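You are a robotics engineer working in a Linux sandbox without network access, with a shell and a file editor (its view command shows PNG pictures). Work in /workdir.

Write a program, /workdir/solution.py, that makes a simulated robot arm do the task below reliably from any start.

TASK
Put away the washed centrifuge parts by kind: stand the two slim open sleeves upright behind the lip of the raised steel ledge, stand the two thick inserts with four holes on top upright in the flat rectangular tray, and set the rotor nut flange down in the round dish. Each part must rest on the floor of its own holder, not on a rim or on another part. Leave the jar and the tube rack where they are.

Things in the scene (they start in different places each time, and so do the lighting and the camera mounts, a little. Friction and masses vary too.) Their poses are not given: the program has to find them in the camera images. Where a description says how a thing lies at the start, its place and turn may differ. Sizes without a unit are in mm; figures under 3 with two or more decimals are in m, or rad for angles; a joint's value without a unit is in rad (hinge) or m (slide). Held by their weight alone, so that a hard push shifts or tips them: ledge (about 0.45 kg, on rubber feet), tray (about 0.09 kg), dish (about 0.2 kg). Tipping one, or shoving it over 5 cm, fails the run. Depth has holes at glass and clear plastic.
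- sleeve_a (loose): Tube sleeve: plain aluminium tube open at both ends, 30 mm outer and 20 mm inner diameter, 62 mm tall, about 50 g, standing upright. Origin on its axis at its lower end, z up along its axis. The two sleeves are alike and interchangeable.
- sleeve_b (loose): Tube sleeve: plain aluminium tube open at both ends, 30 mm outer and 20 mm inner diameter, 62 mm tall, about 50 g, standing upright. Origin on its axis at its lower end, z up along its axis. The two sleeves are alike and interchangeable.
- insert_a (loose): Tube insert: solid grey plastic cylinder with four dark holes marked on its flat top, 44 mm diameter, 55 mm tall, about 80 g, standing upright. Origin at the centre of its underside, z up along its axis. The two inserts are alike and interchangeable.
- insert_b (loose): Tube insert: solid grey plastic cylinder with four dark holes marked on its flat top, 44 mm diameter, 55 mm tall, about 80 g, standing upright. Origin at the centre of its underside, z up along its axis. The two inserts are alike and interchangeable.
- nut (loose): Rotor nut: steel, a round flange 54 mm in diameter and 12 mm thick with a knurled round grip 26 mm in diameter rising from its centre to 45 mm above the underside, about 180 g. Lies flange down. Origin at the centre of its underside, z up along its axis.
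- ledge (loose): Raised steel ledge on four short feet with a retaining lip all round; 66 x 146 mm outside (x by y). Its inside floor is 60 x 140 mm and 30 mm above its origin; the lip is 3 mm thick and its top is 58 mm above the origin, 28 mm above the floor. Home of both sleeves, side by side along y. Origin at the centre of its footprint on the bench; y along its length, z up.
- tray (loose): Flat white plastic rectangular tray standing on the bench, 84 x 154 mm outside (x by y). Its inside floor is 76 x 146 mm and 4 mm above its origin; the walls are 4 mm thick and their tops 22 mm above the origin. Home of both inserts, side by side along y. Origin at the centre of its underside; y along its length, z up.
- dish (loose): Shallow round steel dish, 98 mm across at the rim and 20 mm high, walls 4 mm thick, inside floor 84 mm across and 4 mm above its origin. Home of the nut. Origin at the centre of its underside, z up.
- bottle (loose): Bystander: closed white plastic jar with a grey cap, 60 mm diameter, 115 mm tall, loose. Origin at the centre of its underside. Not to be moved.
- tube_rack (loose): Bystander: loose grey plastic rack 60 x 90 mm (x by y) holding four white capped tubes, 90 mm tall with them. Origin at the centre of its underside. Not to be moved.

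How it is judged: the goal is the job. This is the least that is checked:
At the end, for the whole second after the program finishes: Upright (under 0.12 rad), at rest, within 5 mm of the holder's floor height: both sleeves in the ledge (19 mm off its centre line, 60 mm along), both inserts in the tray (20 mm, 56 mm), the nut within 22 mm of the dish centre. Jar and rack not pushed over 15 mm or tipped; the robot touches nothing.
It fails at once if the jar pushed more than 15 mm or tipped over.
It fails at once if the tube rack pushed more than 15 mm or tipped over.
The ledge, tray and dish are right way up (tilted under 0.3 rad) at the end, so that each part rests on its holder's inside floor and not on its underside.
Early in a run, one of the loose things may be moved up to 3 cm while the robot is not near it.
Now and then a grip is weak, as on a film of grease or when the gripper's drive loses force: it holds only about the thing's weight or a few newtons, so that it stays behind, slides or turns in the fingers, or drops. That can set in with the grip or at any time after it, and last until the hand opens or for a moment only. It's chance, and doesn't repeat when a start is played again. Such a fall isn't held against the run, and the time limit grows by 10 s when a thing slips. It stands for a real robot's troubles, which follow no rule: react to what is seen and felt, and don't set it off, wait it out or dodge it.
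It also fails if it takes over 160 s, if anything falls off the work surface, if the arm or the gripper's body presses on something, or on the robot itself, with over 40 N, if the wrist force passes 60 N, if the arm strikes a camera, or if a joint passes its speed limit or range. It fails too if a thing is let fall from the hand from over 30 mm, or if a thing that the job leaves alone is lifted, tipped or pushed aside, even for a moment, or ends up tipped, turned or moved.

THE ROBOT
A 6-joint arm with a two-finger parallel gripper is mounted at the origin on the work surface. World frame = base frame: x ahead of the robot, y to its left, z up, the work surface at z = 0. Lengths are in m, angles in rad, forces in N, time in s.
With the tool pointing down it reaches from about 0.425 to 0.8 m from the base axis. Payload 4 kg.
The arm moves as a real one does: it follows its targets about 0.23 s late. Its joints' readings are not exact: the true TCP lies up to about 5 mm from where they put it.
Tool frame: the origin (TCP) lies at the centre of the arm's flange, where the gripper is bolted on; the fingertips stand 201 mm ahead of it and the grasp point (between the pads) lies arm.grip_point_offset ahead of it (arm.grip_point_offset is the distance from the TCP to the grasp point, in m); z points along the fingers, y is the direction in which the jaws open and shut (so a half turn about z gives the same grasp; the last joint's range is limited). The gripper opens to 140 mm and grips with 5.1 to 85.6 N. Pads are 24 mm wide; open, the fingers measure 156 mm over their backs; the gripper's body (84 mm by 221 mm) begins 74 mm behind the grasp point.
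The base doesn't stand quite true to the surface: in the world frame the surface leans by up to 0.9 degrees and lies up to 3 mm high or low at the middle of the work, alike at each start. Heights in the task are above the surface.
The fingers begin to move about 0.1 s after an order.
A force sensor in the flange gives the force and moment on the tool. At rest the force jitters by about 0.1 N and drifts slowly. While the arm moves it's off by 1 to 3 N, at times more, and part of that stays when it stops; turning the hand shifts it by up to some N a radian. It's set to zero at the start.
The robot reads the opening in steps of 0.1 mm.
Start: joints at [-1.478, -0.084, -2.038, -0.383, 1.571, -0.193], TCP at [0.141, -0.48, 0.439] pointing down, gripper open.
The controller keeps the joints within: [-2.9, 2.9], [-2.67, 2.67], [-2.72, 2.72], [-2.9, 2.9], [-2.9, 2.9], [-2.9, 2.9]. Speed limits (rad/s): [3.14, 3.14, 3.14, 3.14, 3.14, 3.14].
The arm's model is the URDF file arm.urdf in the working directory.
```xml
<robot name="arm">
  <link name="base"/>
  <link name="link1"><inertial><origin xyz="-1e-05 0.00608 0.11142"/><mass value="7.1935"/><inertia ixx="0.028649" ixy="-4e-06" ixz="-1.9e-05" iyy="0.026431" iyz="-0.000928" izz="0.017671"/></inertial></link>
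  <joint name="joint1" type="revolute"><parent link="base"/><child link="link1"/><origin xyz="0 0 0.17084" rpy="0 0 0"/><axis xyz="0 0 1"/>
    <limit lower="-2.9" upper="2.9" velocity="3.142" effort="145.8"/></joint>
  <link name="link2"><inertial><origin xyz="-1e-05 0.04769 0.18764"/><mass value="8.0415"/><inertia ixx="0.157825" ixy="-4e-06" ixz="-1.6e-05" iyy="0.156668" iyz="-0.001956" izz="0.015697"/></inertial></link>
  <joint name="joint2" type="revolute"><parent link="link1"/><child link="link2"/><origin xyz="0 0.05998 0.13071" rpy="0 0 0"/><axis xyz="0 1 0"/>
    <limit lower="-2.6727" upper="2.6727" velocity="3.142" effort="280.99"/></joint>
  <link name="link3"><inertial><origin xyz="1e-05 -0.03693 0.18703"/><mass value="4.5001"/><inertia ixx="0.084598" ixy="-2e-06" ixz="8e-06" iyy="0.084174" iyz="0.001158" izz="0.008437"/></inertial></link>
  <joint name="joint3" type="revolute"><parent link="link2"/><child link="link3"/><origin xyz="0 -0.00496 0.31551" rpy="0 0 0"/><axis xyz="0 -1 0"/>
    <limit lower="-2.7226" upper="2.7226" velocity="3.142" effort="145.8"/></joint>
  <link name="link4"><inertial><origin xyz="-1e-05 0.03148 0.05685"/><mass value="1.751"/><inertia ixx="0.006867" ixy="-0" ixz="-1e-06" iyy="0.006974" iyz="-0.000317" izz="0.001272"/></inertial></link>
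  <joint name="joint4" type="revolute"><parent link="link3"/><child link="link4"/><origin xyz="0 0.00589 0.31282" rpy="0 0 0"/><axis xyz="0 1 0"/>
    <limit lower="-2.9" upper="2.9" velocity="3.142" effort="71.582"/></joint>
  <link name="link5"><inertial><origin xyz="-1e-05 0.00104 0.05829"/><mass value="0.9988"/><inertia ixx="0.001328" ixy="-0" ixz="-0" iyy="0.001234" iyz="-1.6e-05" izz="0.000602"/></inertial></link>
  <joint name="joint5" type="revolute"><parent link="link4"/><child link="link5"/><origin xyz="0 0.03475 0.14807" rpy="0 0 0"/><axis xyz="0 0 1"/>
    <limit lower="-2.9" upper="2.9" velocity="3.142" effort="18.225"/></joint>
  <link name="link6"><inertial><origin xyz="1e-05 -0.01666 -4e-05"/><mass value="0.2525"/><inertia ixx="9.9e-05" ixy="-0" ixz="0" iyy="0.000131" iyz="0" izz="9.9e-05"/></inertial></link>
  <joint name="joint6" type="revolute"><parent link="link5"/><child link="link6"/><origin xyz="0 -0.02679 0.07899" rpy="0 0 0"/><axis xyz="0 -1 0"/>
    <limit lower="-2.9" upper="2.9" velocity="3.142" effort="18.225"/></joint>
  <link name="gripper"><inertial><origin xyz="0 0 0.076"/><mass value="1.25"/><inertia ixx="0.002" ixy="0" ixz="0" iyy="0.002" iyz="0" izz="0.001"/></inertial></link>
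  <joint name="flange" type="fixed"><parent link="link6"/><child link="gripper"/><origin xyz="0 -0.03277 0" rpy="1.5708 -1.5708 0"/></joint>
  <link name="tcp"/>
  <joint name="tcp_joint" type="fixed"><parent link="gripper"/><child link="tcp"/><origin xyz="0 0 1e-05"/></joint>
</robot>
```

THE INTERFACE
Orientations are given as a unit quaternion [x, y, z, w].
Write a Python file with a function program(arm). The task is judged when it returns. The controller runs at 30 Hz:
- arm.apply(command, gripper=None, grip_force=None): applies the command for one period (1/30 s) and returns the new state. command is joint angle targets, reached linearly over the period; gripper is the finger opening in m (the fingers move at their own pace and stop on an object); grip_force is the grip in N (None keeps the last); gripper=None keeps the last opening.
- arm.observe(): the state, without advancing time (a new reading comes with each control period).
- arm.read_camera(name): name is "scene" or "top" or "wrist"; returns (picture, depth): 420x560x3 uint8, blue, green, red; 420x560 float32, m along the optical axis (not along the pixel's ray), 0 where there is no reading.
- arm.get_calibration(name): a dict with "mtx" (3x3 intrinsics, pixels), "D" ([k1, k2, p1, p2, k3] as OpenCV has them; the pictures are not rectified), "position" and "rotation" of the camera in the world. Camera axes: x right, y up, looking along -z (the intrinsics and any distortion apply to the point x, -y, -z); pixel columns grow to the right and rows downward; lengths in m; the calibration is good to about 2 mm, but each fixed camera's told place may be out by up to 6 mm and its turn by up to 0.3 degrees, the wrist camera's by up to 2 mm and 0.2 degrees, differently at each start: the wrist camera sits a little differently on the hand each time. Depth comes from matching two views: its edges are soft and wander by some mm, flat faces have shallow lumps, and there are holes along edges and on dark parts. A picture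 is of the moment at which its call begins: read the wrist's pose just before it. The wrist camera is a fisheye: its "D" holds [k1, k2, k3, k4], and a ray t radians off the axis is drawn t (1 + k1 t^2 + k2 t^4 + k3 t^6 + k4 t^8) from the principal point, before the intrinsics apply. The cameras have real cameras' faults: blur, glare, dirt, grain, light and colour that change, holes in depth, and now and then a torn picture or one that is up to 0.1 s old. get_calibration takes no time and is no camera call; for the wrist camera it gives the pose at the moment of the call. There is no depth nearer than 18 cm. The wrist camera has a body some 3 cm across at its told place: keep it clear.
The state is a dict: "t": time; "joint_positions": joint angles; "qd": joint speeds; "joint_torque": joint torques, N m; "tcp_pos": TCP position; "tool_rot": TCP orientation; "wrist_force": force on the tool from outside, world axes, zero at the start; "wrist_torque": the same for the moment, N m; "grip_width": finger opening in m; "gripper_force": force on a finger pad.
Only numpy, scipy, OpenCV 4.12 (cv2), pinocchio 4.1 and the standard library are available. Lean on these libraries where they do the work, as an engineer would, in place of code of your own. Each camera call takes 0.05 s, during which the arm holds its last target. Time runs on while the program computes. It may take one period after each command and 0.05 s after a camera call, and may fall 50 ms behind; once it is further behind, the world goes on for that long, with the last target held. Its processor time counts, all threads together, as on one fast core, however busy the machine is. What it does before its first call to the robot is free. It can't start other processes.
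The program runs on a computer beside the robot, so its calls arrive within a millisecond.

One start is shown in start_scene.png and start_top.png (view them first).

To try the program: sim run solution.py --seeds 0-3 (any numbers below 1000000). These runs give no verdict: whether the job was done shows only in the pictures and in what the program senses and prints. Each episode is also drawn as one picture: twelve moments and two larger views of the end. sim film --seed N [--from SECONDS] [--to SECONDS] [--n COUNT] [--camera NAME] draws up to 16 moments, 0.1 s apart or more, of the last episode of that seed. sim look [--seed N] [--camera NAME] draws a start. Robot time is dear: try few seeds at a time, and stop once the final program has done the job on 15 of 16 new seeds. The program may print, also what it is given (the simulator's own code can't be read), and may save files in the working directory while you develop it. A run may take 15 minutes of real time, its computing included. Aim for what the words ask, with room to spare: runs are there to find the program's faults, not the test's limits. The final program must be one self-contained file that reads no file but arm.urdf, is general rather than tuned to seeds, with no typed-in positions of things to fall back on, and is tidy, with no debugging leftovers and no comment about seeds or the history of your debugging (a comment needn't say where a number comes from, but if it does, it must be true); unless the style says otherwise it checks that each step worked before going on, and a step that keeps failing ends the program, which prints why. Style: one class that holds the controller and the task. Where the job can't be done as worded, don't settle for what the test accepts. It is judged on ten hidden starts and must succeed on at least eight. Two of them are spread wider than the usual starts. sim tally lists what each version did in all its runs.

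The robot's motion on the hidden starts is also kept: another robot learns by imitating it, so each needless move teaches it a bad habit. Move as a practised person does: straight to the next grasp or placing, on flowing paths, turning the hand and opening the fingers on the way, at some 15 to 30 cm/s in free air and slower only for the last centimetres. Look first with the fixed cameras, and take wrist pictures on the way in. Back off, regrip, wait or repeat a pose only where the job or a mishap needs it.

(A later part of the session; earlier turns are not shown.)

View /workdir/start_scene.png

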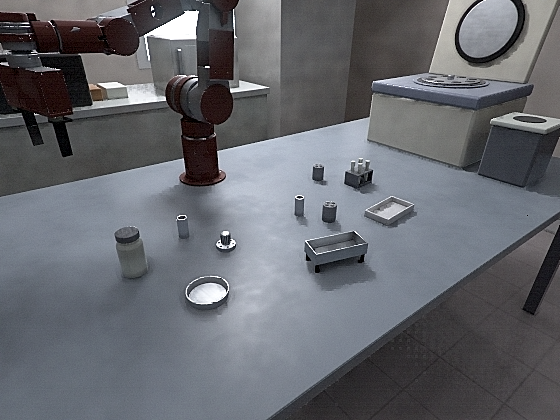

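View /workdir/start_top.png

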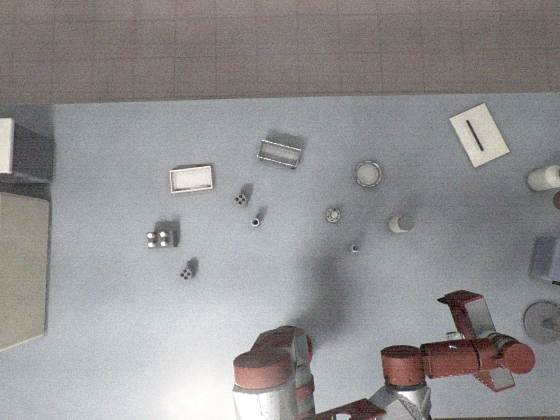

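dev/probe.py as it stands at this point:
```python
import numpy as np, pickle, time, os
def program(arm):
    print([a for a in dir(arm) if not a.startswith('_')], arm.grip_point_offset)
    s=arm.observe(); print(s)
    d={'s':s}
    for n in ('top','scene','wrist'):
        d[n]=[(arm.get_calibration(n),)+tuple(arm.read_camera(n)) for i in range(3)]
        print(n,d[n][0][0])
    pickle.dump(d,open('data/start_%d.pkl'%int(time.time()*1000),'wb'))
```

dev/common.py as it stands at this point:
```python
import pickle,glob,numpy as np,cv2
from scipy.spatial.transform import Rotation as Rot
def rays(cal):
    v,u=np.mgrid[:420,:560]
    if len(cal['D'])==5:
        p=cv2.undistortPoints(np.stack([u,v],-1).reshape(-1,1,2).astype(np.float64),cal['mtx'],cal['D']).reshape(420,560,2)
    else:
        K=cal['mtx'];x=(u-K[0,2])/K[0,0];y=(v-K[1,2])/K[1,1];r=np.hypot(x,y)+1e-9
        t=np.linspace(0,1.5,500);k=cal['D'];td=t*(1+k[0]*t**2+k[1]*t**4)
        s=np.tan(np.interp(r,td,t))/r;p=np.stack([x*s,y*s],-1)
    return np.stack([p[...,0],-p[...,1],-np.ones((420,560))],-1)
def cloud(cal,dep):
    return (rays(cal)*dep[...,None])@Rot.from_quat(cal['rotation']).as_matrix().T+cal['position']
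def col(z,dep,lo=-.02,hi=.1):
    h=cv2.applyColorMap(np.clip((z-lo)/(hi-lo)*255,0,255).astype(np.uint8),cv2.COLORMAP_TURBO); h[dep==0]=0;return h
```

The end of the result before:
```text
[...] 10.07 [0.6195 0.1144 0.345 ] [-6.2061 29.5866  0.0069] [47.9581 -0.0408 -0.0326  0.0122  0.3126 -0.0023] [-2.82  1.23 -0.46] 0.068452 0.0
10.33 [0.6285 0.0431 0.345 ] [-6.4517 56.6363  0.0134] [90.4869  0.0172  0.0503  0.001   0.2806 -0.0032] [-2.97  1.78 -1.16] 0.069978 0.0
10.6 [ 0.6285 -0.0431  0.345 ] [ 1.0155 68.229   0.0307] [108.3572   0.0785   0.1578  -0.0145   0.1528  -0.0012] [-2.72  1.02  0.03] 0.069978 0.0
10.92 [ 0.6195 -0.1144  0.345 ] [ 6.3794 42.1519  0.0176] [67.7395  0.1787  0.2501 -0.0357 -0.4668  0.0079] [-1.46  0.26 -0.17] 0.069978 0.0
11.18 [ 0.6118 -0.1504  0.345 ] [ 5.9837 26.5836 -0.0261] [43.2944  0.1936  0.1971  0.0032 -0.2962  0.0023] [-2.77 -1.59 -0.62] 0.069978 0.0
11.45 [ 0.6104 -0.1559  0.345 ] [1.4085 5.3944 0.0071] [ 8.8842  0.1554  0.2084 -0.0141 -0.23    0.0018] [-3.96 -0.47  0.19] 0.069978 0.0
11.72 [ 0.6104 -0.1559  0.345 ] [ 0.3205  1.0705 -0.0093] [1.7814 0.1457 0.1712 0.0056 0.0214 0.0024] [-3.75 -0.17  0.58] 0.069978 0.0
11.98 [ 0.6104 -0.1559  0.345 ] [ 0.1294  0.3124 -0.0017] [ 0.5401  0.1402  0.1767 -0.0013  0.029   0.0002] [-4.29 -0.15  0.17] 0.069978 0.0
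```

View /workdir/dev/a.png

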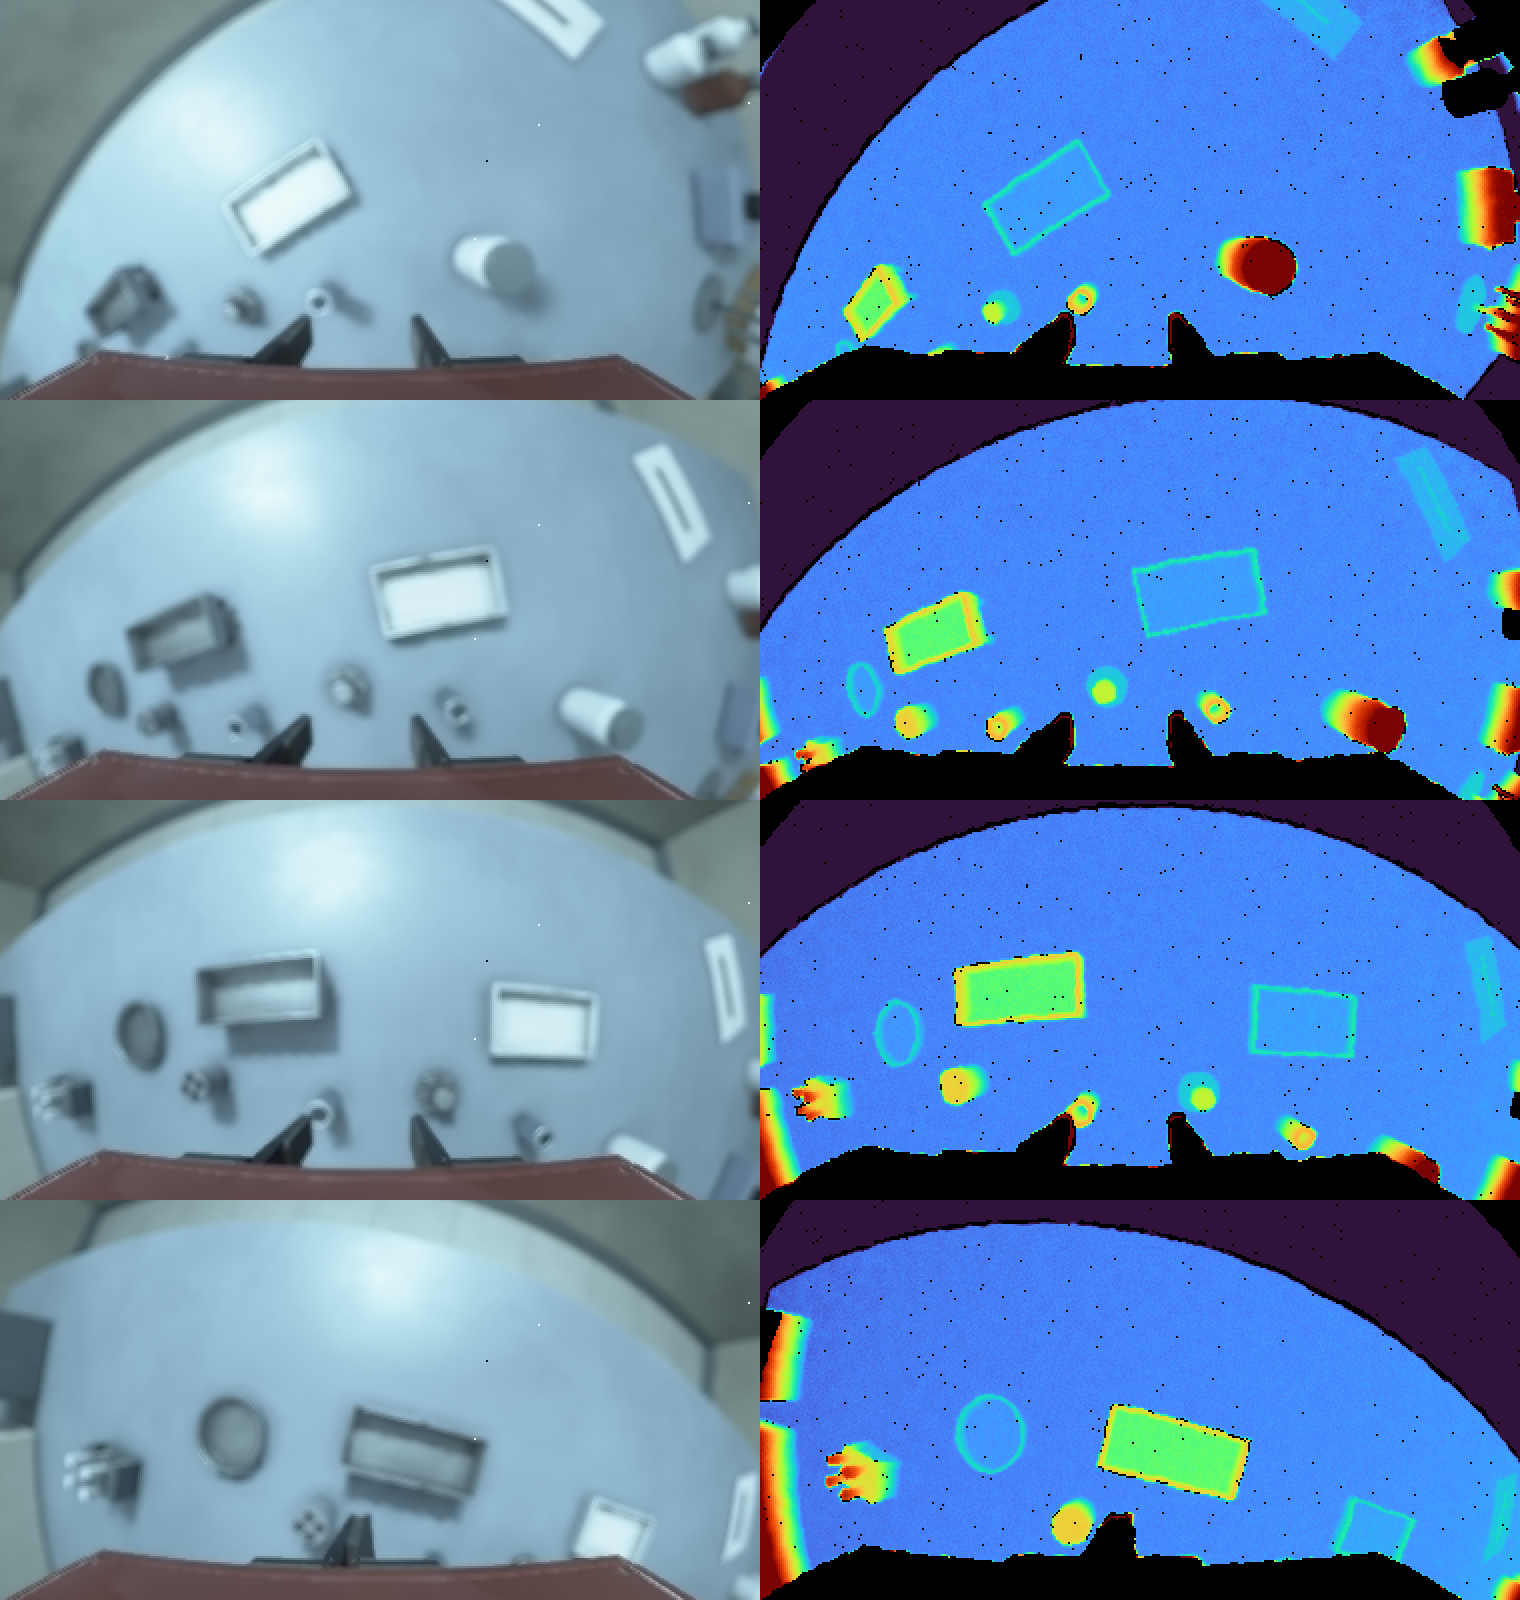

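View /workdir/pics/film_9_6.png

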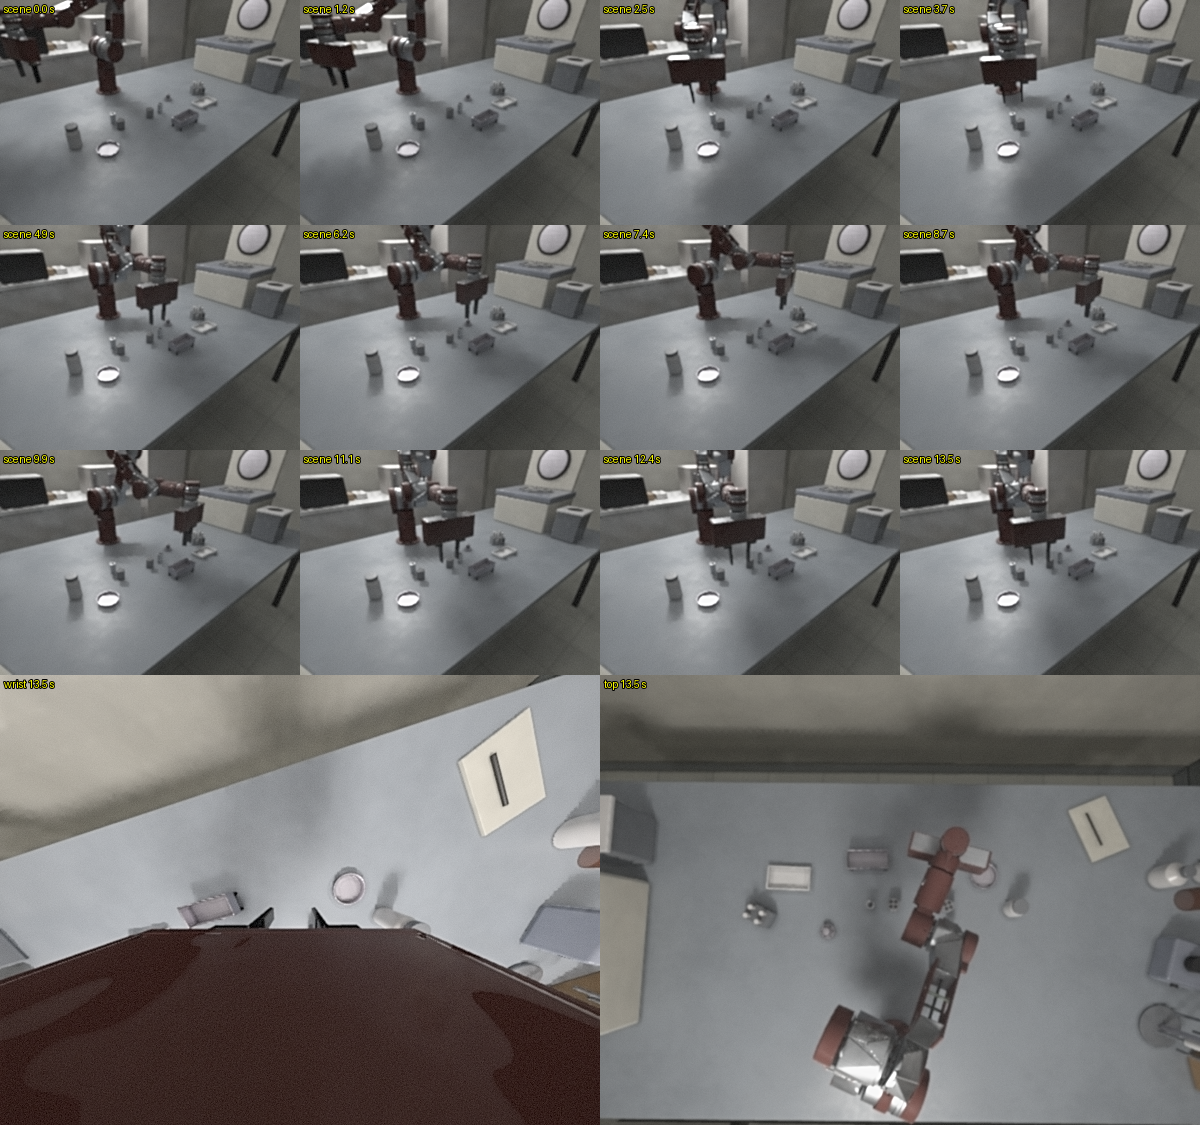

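```bash
cd /workdir; cat > dev/probe.py <<'E'
import numpy as np, pickle, time, os
def program(arm):
    d={'s':arm.observe()}
    for n in ('top','scene'):
        d[n]=[(arm.get_calibration(n),)+tuple(arm.read_camera(n)) for i in range(3)]
    pickle.dump(d,open('data/start_%d_%d.pkl'%(int(time.time()*1000),int(abs(d['top'][0][0]['position'][1])*1e6)),'wb'))
E
sim run dev/probe.py --seeds 10-33 | tail -1; ls data | wc -l
cat > dev/v3.py <<'E'
from common import *
fs=sorted(glob.glob('data/start_*.pkl'))
rows=[]
for f in fs[:6]:
    d=pickle.load(open(f,'rb'));row=[]
    for n in('top','scene'):
        cal=d[n][0][0];D=np.array([x[2] for x in d[n]]);ok=(D>0).all(0)
        P=cloud(cal,D.mean(0));m=ok&(P[...,0]>.3)&(P[...,0]<.85)&(abs(P[...,1])<.6)&(abs(P[...,2])<.03)
        A=np.c_[P[m][:,:2],np.ones(m.sum())];z=P[m][:,2];k=np.ones(len(z),bool)
        for i in range(4):
            c=np.linalg.lstsq(A[k],z[k],rcond=None)[0];r=z-A@c;k=abs(r)<2.5*r[k].std()
        print(n,(c*1000).round(1),'std',(r[k].std()*1000).round(2),'temporal',((D[0]-D[1])[m].std()*1000/1.41).round(2))
        h=P[...,2]-P[...,0]*c[0]-P[...,1]*c[1]-c[2]
        G=np.full((200,400),-1.);i=((.9-P[...,0])/.003).astype(int);j=((.6-P[...,1])/.003).astype(int);m=ok&(i>=0)&(i<200)&(j>=0)&(j<400)
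        np.maximum.at(G,(i[m],j[m]),h[m]);G=np.where(G<-.5,cv2.dilate(G,np.ones((2,2))),G);row.append(col(G,G>-.5,-.01,.08))
    rows.append(np.hstack(row))
cv2.imwrite('dev/a.png',cv2.resize(np.vstack(rows[:4]),None,fx=2,fy=2,interpolation=cv2.INTER_NEAREST))
ims=[pickle.load(open(f,'rb'))['top'][0][1][90:330,90:490] for f in fs[6:]]
ims+=[0*ims[0]]*(24-len(ims))
cv2.imwrite('dev/b.png',np.vstack([np.hstack(ims[i:i+4]) for i in range(0,24,4)]))
for f in sorted(glob.glob('data/sweep*')):
  d=pickle.load(open(f,'rb'))
  for cal,im,dep,st,tag in d['w']:
        P=cloud(cal,dep);m=(dep>0)&(P[...,0]>.3)&(P[...,0]<.85)&(abs(P[...,1])<.6)&(abs(P[...,2])<.03)&(np.linalg.norm(P-cal['position'],axis=-1)<.5)
        A=np.c_[P[m][:,:2]-[.6,0],np.ones(m.sum())];z=P[m][:,2];k=np.ones(len(z),bool)
        for i in range(4):
            c=np.linalg.lstsq(A[k],z[k],rcond=None)[0];r=z-A@c;k=abs(r)<2.5*r[k].std()
        print(tag,(c*1000).round(1),'std',(r[k].std()*1000).round(2))
E
python3 dev/v3.py
```

View /workdir/dev/a.png

View /workdir/dev/b.png

```text
24 run
32
top [ 7.  -5.9 11.4] std 2.51 temporal 3.36
scene [ 8.2 -4.4 -2.5] std 1.51 temporal 2.89
top [7.1 2.7 5.2] std 2.47 temporal 3.44
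scene [ 8.6  0.4 -7.3] std 1.53 temporal 2.94
top [ 7.4 -1.2 -4.1] std 2.43 temporal 3.37
scene [3.2 1.1 8.9] std 1.57 temporal 2.85
top [10.1 -2.  -1.4] std 2.59 temporal 3.49
scene [ 8.   2.3 -1.9] std 1.54 temporal 2.76
top [ 6.1 -3.2  1.3] std 2.61 temporal 3.46
scene [ 3.9 -1.4  6.1] std 1.53 temporal 2.74
top [ 8.2 -2.1 -3.4] std 2.5 temporal 3.46
scene [ 4.3 -4.4  2.4] std 1.62 temporal 2.82
move [0.7 4.1 2.1] std 0.8
still [-1.1  1.8  1.2] std 0.8
move [-2.2 -1.   0.7] std 0.8
still [-2.4 -3.1  0.6] std 0.79
move [-1.7 -5.8  0.9] std 0.78
still [-0.9 -7.7  1.3] std 0.77
move [-1.4 -6.6  1.3] std 0.76
still [-1.8 -5.6  1.4] std 0.76
move [-2.7 -2.7  1.2] std 0.77
still [-2.2 -0.7  1.3] std 0.77
move [1.1 2.4 0.8] std 0.81
still [-0.1  0.2  0.1] std 0.81
move [-0.8 -2.3 -0.2] std 0.78
still [-0.5 -4.  -0.1] std 0.76
move [ 0.1 -6.2  0.3] std 0.76
still [ 1.1 -7.7  0.8] std 0.77
move [ 0.3 -6.9  0.8] std 0.76
still [-0.  -6.1  0.7] std 0.74
move [-0.7 -3.6  0.3] std 0.74
still [-0.7 -2.   0.4] std 0.75
```

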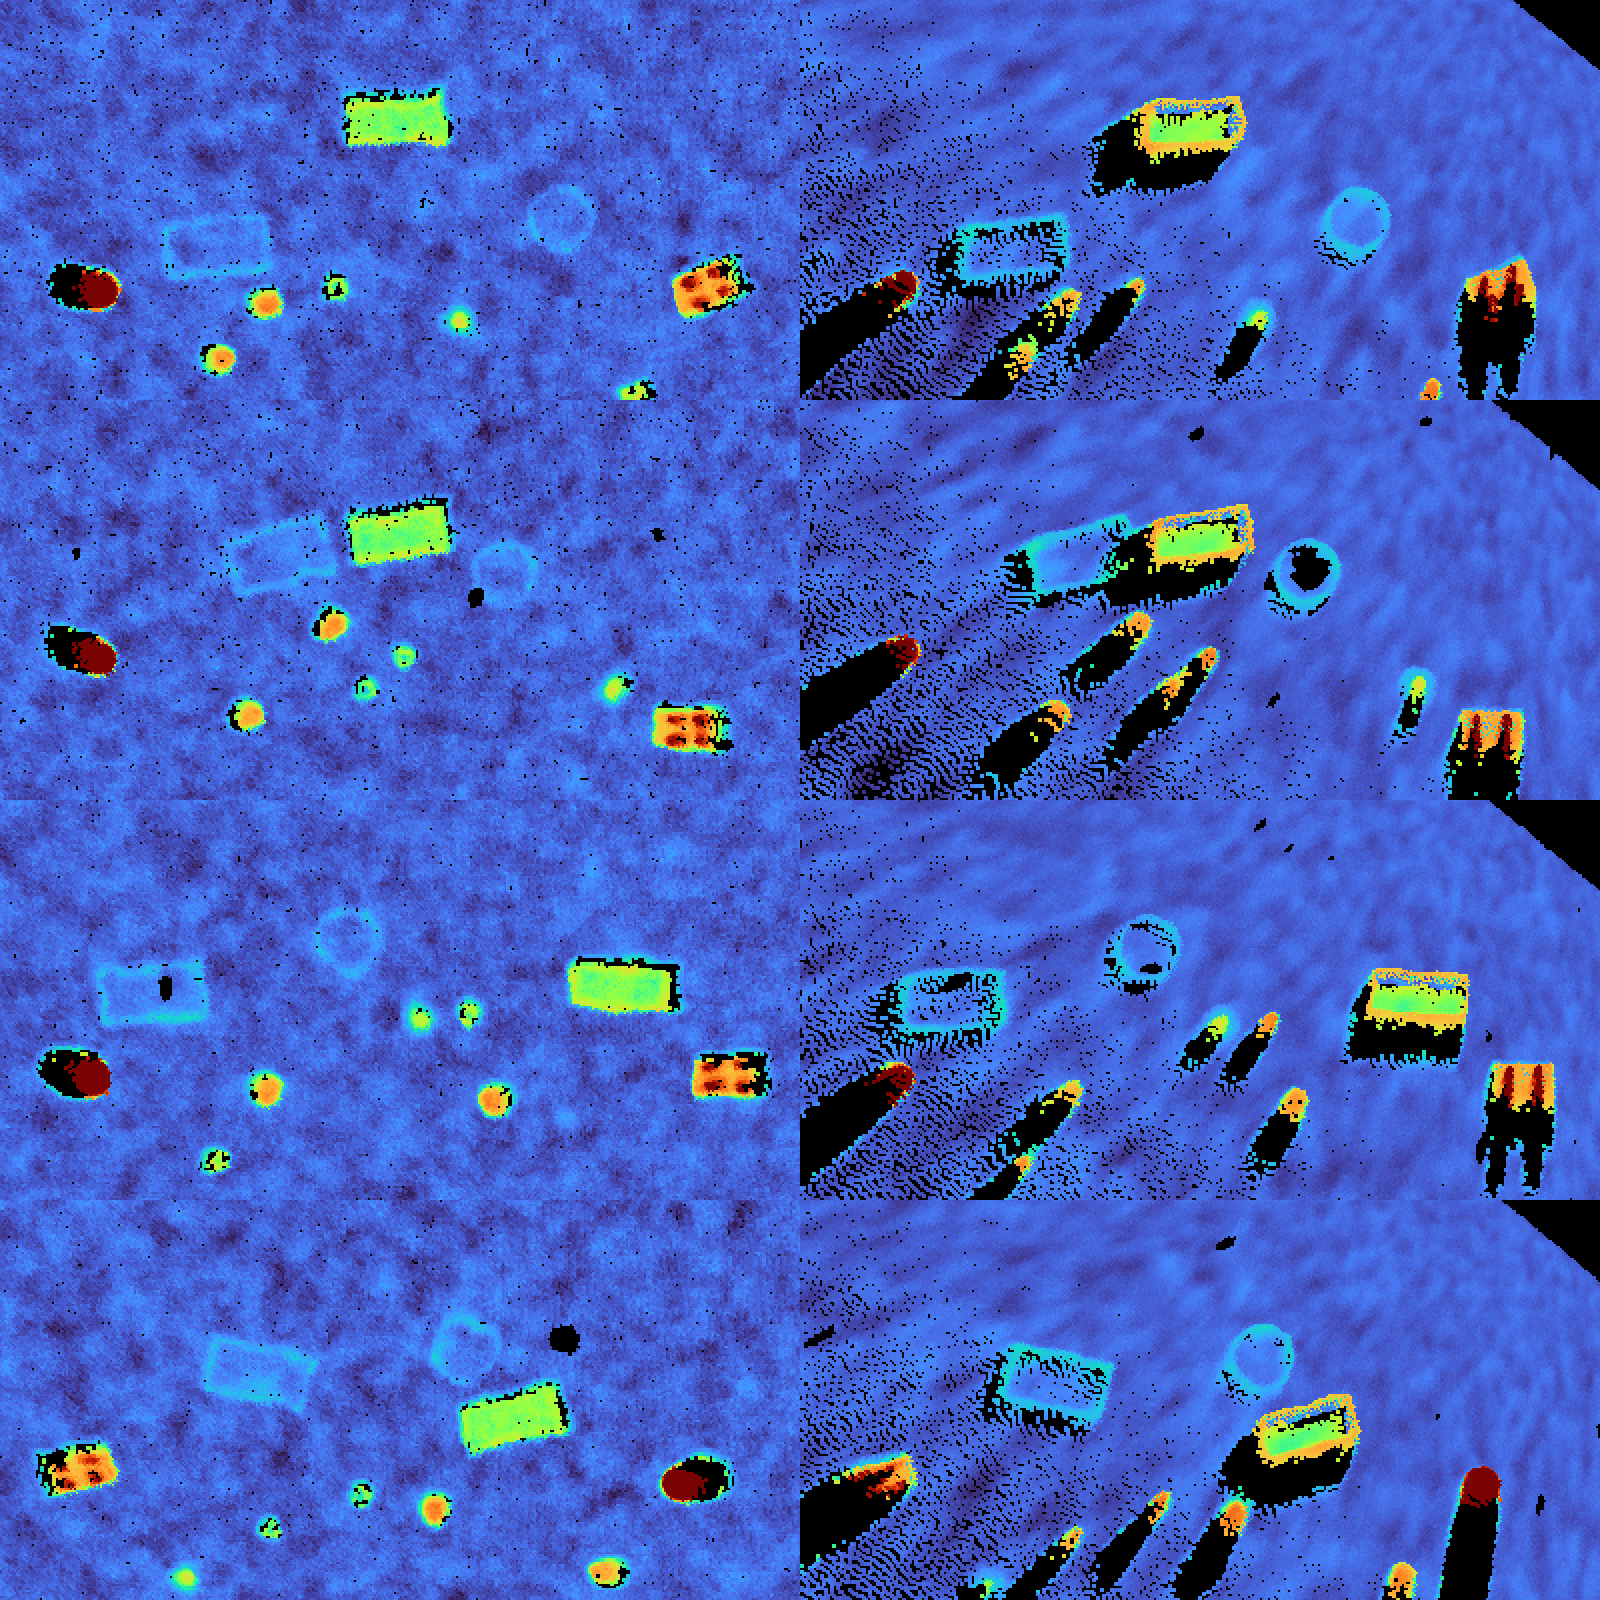

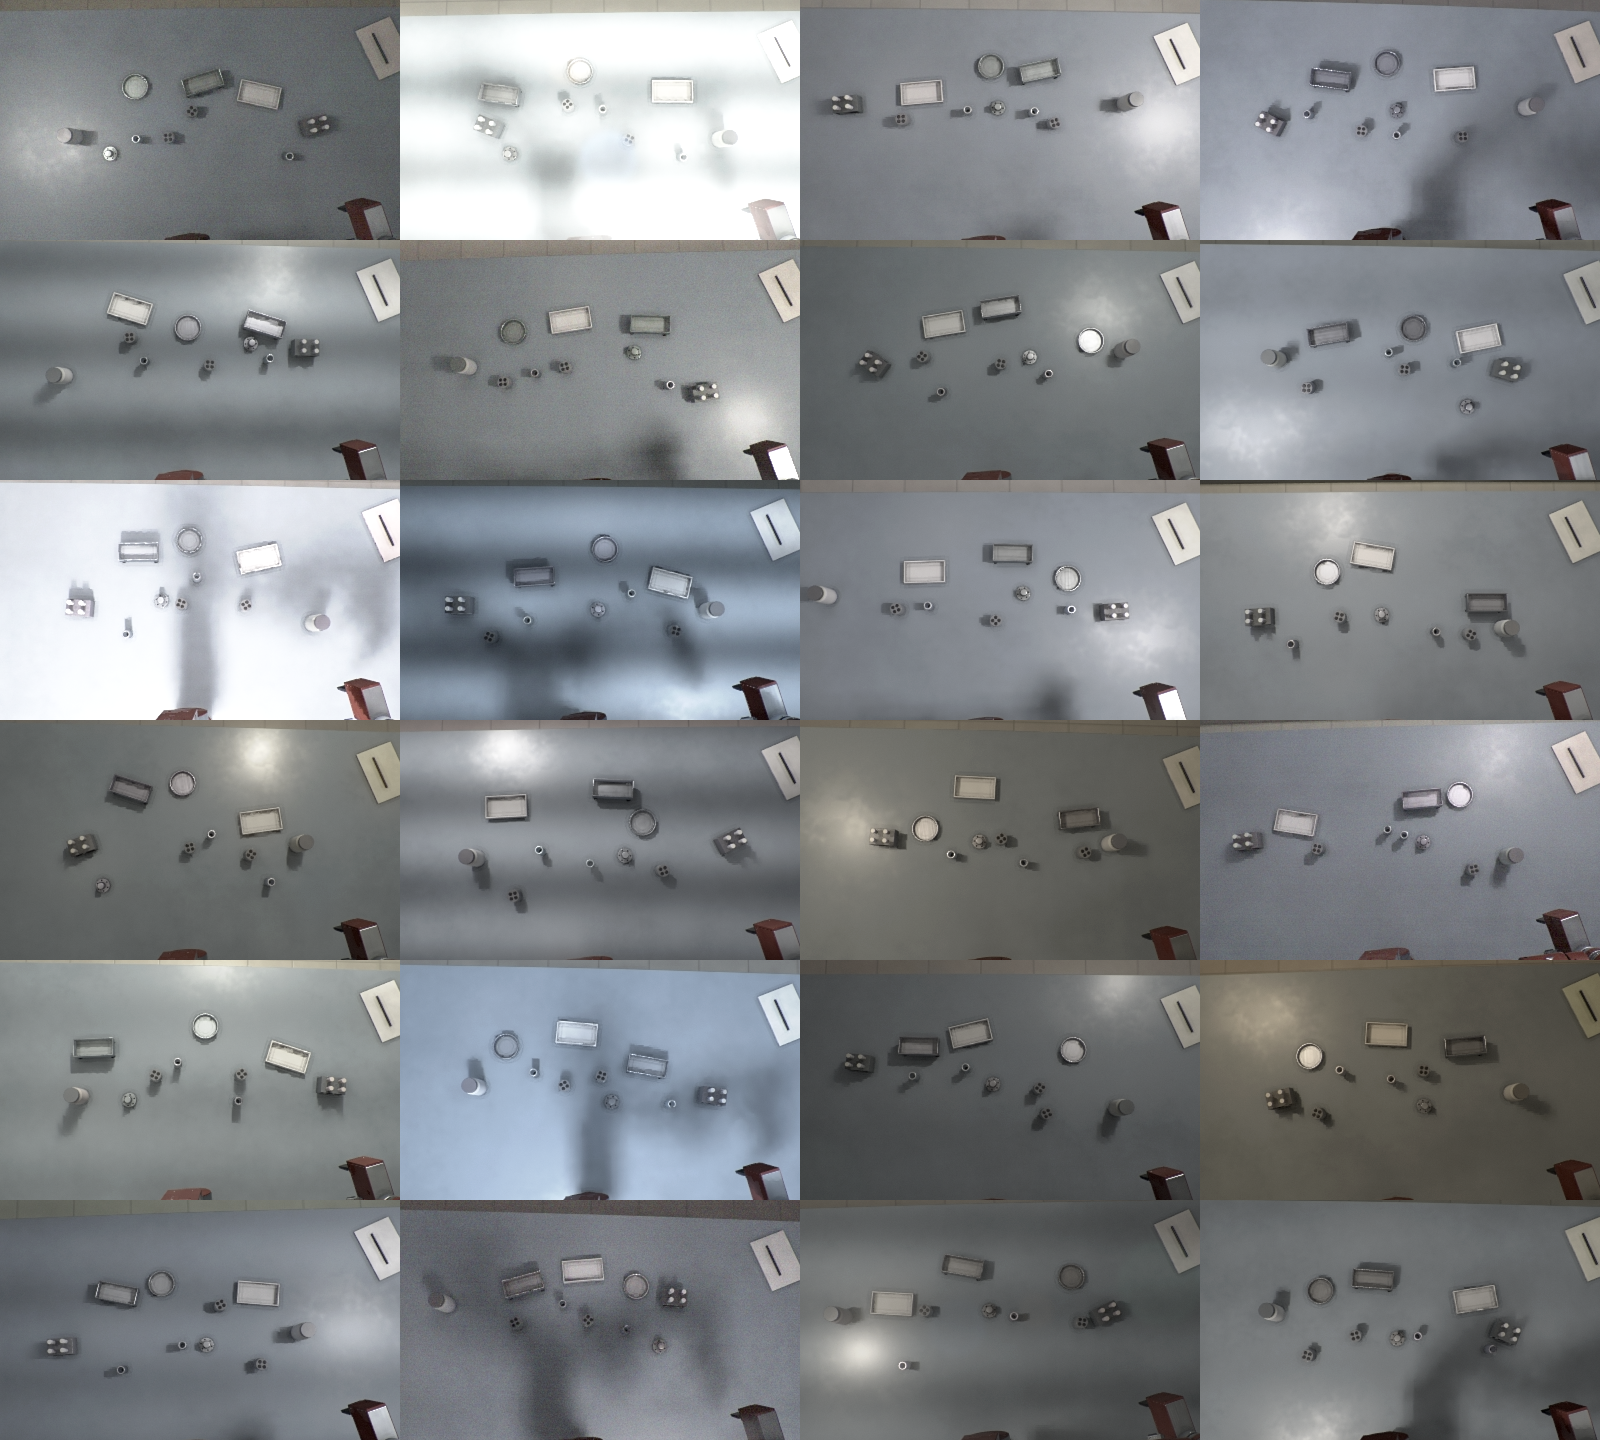

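```bash
cd /workdir; cat > dev/perc.py <<'E'
from functools import lru_cache
from types import SimpleNamespace as Record
import cv2, numpy as np
from scipy.spatial.transform import Rotation
cv2.setNumThreads(1)
SHAPES = {
    "jar": [((0.030,), 0.115)],
    "rack": [((0.030, 0.045), 0.062)],
    "ledge": [((0.033, 0.073), 0.058), ((0.030, 0.070), 0.030)],
    "insert": [((0.022,), 0.055)],
    "sleeve": [((0.015,), 0.062), ((0.008,), 0.020)],
    "nut": [((0.027,), 0.012), ((0.013,), 0.045)],
    "tray": [((0.042, 0.077), 0.022), ((0.038, 0.073), 0.004)],
    "dish": [((0.049,), 0.020), ((0.044,), 0.004)],
}
CELL=0.003
CORNER=np.array([0.15,-0.72]); GRID=(260,480)
BLUR={'top':0.005,'scene':0.0025,'wrist':0.0018}
def edge_distance(size,x,y):
    if len(size)==1: return np.hypot(x,y)-size[0]
    dx,dy=np.abs(x)-size[0],np.abs(y)-size[1]
    return np.hypot(np.maximum(dx,0),np.maximum(dy,0))+np.minimum(np.maximum(dx,dy),0)
def turned(x,y,a):
    c,s=np.cos(a),np.sin(a);return c*x+s*y,c*y-s*x
@lru_cache(None)
def template(kind,deg,blur):
    n=int((np.linalg.norm(SHAPES[kind][0][0])+0.008)/CELL)
    ax=np.arange(-3*n-1,3*n+2)*CELL/3
    x,y=turned(ax[:,None],ax[None,:],np.radians(deg))
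    h=np.zeros(x.shape,np.float32)
    for size,top in SHAPES[kind]: h[edge_distance(size,x,y)<=0]=top
    return cv2.GaussianBlur(h,(0,0),3*blur/CELL)[1::3,1::3].copy()
from common import rays
def view(name,cal,dep,R):
    ok=dep>0
    if name=='wrist':
        big=cv2.dilate(cv2.morphologyEx((~ok).astype(np.uint8),cv2.MORPH_OPEN,np.ones((5,5))),np.ones((5,5)))
        ok&=big==0
    P=(R[ok]*dep[ok][:,None])@Rotation.from_quat(cal['rotation']).as_matrix().T+cal['position']
    ij=np.rint((P[:,:2]-CORNER)/CELL).astype(int)
    k=(ij>=0).all(1)&(ij<GRID).all(1)&(P[:,2]>-.04)&(P[:,2]<.15)
    P,ij=P[k],ij[k]
    S=P[::11];A=np.c_[S[:,:2],np.ones(len(S))];r=S[:,2]-np.median(S[:,2])
    for tol in(.012,.006,.004):
        k=abs(r)<tol;pl=np.linalg.lstsq(A[k],S[k,2],rcond=None)[0];r=S[:,2]-A@pl
    h=(P[:,2]-P[:,:2]@pl[:2]-pl[2]).astype(np.float32)
    H=np.full(GRID,-1,np.float32);np.maximum.at(H,(ij[:,0],ij[:,1]),h)
    W=(H>-1).astype(np.float32);H*=W
    cnt=cv2.blur(W,(3,3));fill=(W==0)&(cnt>.4)
    H[fill]=cv2.blur(H,(3,3))[fill]/cnt[fill];W[fill]=1
    return Record(H=H,W=W,blur=BLUR[name],plane=pl)
def gain(views,kind,deg,free):
    g=0
    for v in views:
        T=template(kind,deg,v.blur);w=v.W*free
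        g=g+cv2.filter2D(w*v.H,-1,2*T,borderType=0)-cv2.filter2D(w,-1,T*T,borderType=0)
    return g
GX,GY=CORNER[0]+CELL*np.arange(GRID[0])[:,None],CORNER[1]+CELL*np.arange(GRID[1])[None,:]
def survey(views):
    a,b=[np.clip(v.H,0,.06)*v.W for v in views]
    m=cv2.matchTemplate(cv2.GaussianBlur(b,(0,0),1.5),a[8:-8,8:-8],cv2.TM_CCORR);s=np.array(np.unravel_index(m.argmax(),m.shape))-8
    for n in 'HW': setattr(views[1],n,np.roll(getattr(views[1],n),-s,(0,1)))
    r=np.hypot(GX,GY)
    free=((r>.33)&(r<.92)).astype(np.float32);out=[]
    for kinds in [['jar'],['rack'],['ledge'],['insert'],['insert']]+[['sleeve','nut']]*3+[['tray'],['dish']]:
        best=[]
        for kind in kinds:
            for deg in (range(0,180,10) if len(SHAPES[kind][0][0])==2 else [0]):
                g=gain(views,kind,deg,free);ij=np.unravel_index(g.argmax(),GRID);best.append((g[ij],kind,deg,ij,g))
        sc,kind,deg,ij,_=max(best,key=lambda b:b[0])
        xy=CORNER+CELL*np.array(ij)
        out.append(Record(kind=kind,xy=xy,yaw=np.radians(deg),q=sc/sum((template(kind,deg,v.blur)**2).sum() for v in views),alt=[float(b[4][ij]) for b in best[:2]] if len(kinds)>1 else None))
        free*=edge_distance(SHAPES[kind][0][0],*turned(GX-xy[0],GY-xy[1],np.radians(deg)))>.012
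    return out,s
E
cat > dev/t1.py <<'E'
from perc import *
import pickle,glob,time
fs=sorted(glob.glob('data/s*.pkl'));ims=[]
for f in fs:
    d=pickle.load(open(f,'rb'));vs=[]
    for n in('top','scene'):
        D=np.array([x[2] for x in d[n][:2]]);dep=D.sum(0)/np.maximum((D>0).sum(0),1)
        vs.append(view(n,d[n][0][0],dep,rays(d[n][0][0])))
    t=time.time();out,s=survey(vs);t=time.time()-t
    print(len(ims),round(t,2),s,' '.join('%s %.2f'%(o.kind[:3],o.q)+(' (%.2f)'%(o.alt[1]/o.alt[0]) if o.alt else '') for o in out))
    cal,im,_=d['top'][0];im=im.copy()
    for o in out:
        size,top=SHAPES[o.kind][0];a=np.linspace(0,6.3,20)
        p=np.c_[np.cos(a),np.sin(a)]*size[0] if len(size)==1 else np.array([[1,1],[1,-1],[-1,-1],[-1,1]])*size
        p=np.c_[np.array(turned(p[:,0],p[:,1],-o.yaw)).T+o.xy,np.full(len(p),top)]
        c=(p-cal['position'])@Rotation.from_quat(cal['rotation']).as_matrix()*[1,-1,-1]
        uv=cv2.projectPoints(c,np.zeros(3),np.zeros(3),cal['mtx'],cal['D'])[0]
        cv2.polylines(im,[np.rint(uv).astype(np.int32)],True,{'sleeve':(0,0,255),'nut':(0,200,255),'insert':(255,0,0)}.get(o.kind,(0,200,0)))
    ims.append(im[110:300,90:490])
cv2.imwrite('dev/b.png',np.vstack([np.hstack(ims[i:i+4]) for i in range(0,32,4)]))
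E
python3 dev/t1.py
```

View /workdir/dev/b.png

```text
0 1.29 [1 0] jar 0.55 rac 0.81 led 1.12 ins 0.65 ins 0.60 nut 1.14 (1.05) nut 0.93 (1.21) nut 0.85 (1.08) tra 0.76 dis 0.71
1 1.22 [ 1 -3] jar 0.54 rac 0.80 led 1.19 ins 0.75 ins 0.64 nut 0.98 (1.25) nut 0.94 (1.01) nut 0.81 (1.12) tra 0.98 dis 1.15
2 1.19 [-3 -1] jar 0.62 rac 0.89 led 1.19 ins 0.88 ins 0.72 nut 1.06 (1.02) nut 1.03 (1.07) nut 0.89 (1.19) tra 1.20 dis 0.82
3 1.18 [-3  0] jar 0.86 rac 0.60 led 1.11 ins 0.84 ins 0.75 nut 1.04 (1.05) nut 0.61 (1.30) nut 0.56 (1.09) tra 1.48 dis 1.05
4 1.17 [ 0 -1] jar 0.65 rac 0.80 led 1.20 ins 0.86 ins 0.75 nut 0.89 (1.25) nut 0.75 (1.14) nut 0.69 (1.02) tra 1.36 dis 1.04
5 1.24 [ 1 -1] jar 0.91 rac 0.53 led 1.24 ins 0.75 ins 0.69 nut 1.23 (1.01) nut 0.76 (1.33) nut 0.72 (1.11) tra 1.11 dis 0.73
6 1.24 [-2 -2] jar 0.61 rac 0.85 led 1.12 ins 0.84 ins 0.68 nut 1.21 (1.03) nut 0.76 (1.12) nut 0.69 (1.26) tra 1.32 dis 1.02
7 1.23 [ 0 -1] jar 0.86 rac 0.63 led 1.01 ins 0.88 ins 0.75 nut 1.14 (1.00) sle 0.86 (1.00) nut 0.68 (1.25) tra 1.56 dis 1.05
8 1.27 [ 0 -1] jar 0.91 rac 0.67 led 1.29 ins 0.98 ins 0.70 sle 1.35 (0.97) nut 0.85 (1.25) nut 0.84 (1.05) tra 1.16 dis 1.10
9 1.25 [0 2] jar 0.89 rac 0.58 led 1.00 ins 0.90 ins 0.80 nut 0.83 (1.33) nut 0.82 (1.03) nut 0.76 (1.07) tra 1.56 dis 1.20
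10 1.3 [-1 -1] jar 0.55 rac 0.81 led 1.16 ins 0.80 ins 0.79 nut 1.36 (1.05) nut 1.07 (1.13) nut 0.88 (1.02) tra 1.27 dis 0.89
11 1.27 [2 3] jar 0.61 rac 0.76 led 1.15 ins 0.64 ins 0.62 sle 1.01 (0.99) nut 1.08 (1.13) nut 1.00 (1.21) tra 1.44 dis 0.98
12 1.22 [ 0 -2] jar 0.90 rac 0.59 led 1.23 ins 0.72 ins 0.60 nut 1.05 (1.05) nut 0.95 (1.28) nut 0.76 (1.10) tra 1.34 dis 1.36
13 1.28 [ 3 -3] jar 0.62 rac 0.90 led 0.98 ins 0.84 ins 0.70 nut 1.13 (1.07) nut 0.84 (1.03) nut 0.71 (1.29) tra 1.51 dis 0.98
14 1.32 [0 0] jar 0.87 rac 0.60 led 1.09 ins 0.94 ins 0.80 sle 0.98 (0.98) nut 0.96 (1.11) nut 0.74 (1.33) tra 1.53 dis 0.90
15 1.31 [1 0] jar 0.85 rac 0.60 led 0.98 ins 0.77 ins 0.66 nut 1.16 (1.02) nut 0.95 (1.07) nut 0.75 (1.28) tra 1.23 dis 1.18
16 1.31 [-3 -2] jar 0.56 rac 0.84 led 1.10 ins 0.82 ins 0.70 nut 1.08 (1.09) nut 1.07 (1.07) nut 1.00 (1.23) tra 1.00 dis 1.24
17 1.28 [-1 -3] jar 0.92 rac 0.62 led 1.13 ins 0.77 ins 0.49 nut 1.06 (1.06) nut 0.87 (1.12) nut 0.78 (1.28) tra 1.62 dis 0.97
18 1.26 [0 2] jar 0.86 rac 0.55 led 1.06 ins 0.84 ins 0.69 nut 1.06 (1.02) nut 0.94 (1.01) nut 0.67 (1.20) tra 1.51 dis 1.03
19 1.3 [-2  2] jar 0.62 rac 0.86 led 1.18 ins 0.87 ins 0.63 nut 0.82 (1.21) nut 0.81 (1.16) nut 0.73 (1.01) tra 1.38 dis 1.18
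20 1.29 [ 1 -3] jar 0.85 rac 0.62 led 1.22 ins 0.88 ins 0.73 nut 0.76 (1.23) sle 0.66 (1.00) nut 0.68 (1.07) tra 1.60 dis 0.69
21 1.31 [0 0] jar 0.87 rac 0.61 led 1.13 ins 0.93 ins 0.71 nut 0.82 (1.02) nut 0.77 (1.35) nut 0.75 (1.16) tra 1.27 dis 1.17
22 1.28 [0 1] jar 0.57 rac 0.88 led 0.88 ins 0.92 ins 0.82 nut 1.19 (1.11) nut 1.02 (1.03) nut 0.75 (1.25) tra 1.27 dis 0.77
23 1.26 [2 0] jar 0.52 rac 0.84 led 1.05 ins 0.77 ins 0.67 sle 1.04 (0.96) sle 0.87 (0.96) nut 0.73 (1.29) tra 1.42 dis 1.06
24 1.29 [ 2 -2] jar 0.83 rac 0.64 led 1.05 ins 0.86 ins 0.79 nut 1.08 (1.05) nut 0.98 (1.04) nut 0.97 (1.30) tra 1.22 dis 1.06
25 1.27 [ 2 -1] jar 0.88 rac 0.63 led 1.21 ins 0.90 ins 0.79 nut 1.03 (1.05) sle 0.72 (0.98) nut 0.73 (1.15) tra 1.43 dis 0.84
26 1.26 [3 0] jar 0.86 rac 0.53 led 1.03 ins 0.88 ins 0.88 nut 0.83 (1.10) nut 0.79 (1.26) nut 0.70 (1.09) tra 1.58 dis 1.11
27 1.27 [-4 -3] jar 0.60 rac 0.87 led 0.96 ins 0.78 ins 0.64 nut 1.07 (1.11) sle 0.94 (0.97) nut 1.01 (1.20) tra 1.23 dis 0.89
28 1.24 [ 0 -5] jar 0.57 rac 0.82 led 1.12 ins 0.87 ins 0.72 nut 0.91 (1.05) nut 0.80 (1.10) nut 0.78 (1.24) tra 1.18 dis 1.13
29 1.31 [0 0] jar 0.69 rac 0.82 led 1.02 ins 0.73 ins 0.62 nut 1.40 (1.08) nut 0.78 (1.02) nut 0.60 (1.39) tra 1.54 dis 0.74
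30 1.25 [-1  8] jar 0.80 rac 0.55 led 1.07 ins 0.77 ins 0.71 nut 1.31 (1.01) nut 1.04 (1.20) nut 0.92 (1.09) tra 1.66 dis 0.98
31 1.25 [ 2 -1] jar 0.60 rac 0.77 led 1.13 ins 0.82 ins 0.58 nut 1.09 (1.13) nut 0.95 (1.22) nut 0.70 (1.08) tra 1.27 dis 0.82
```

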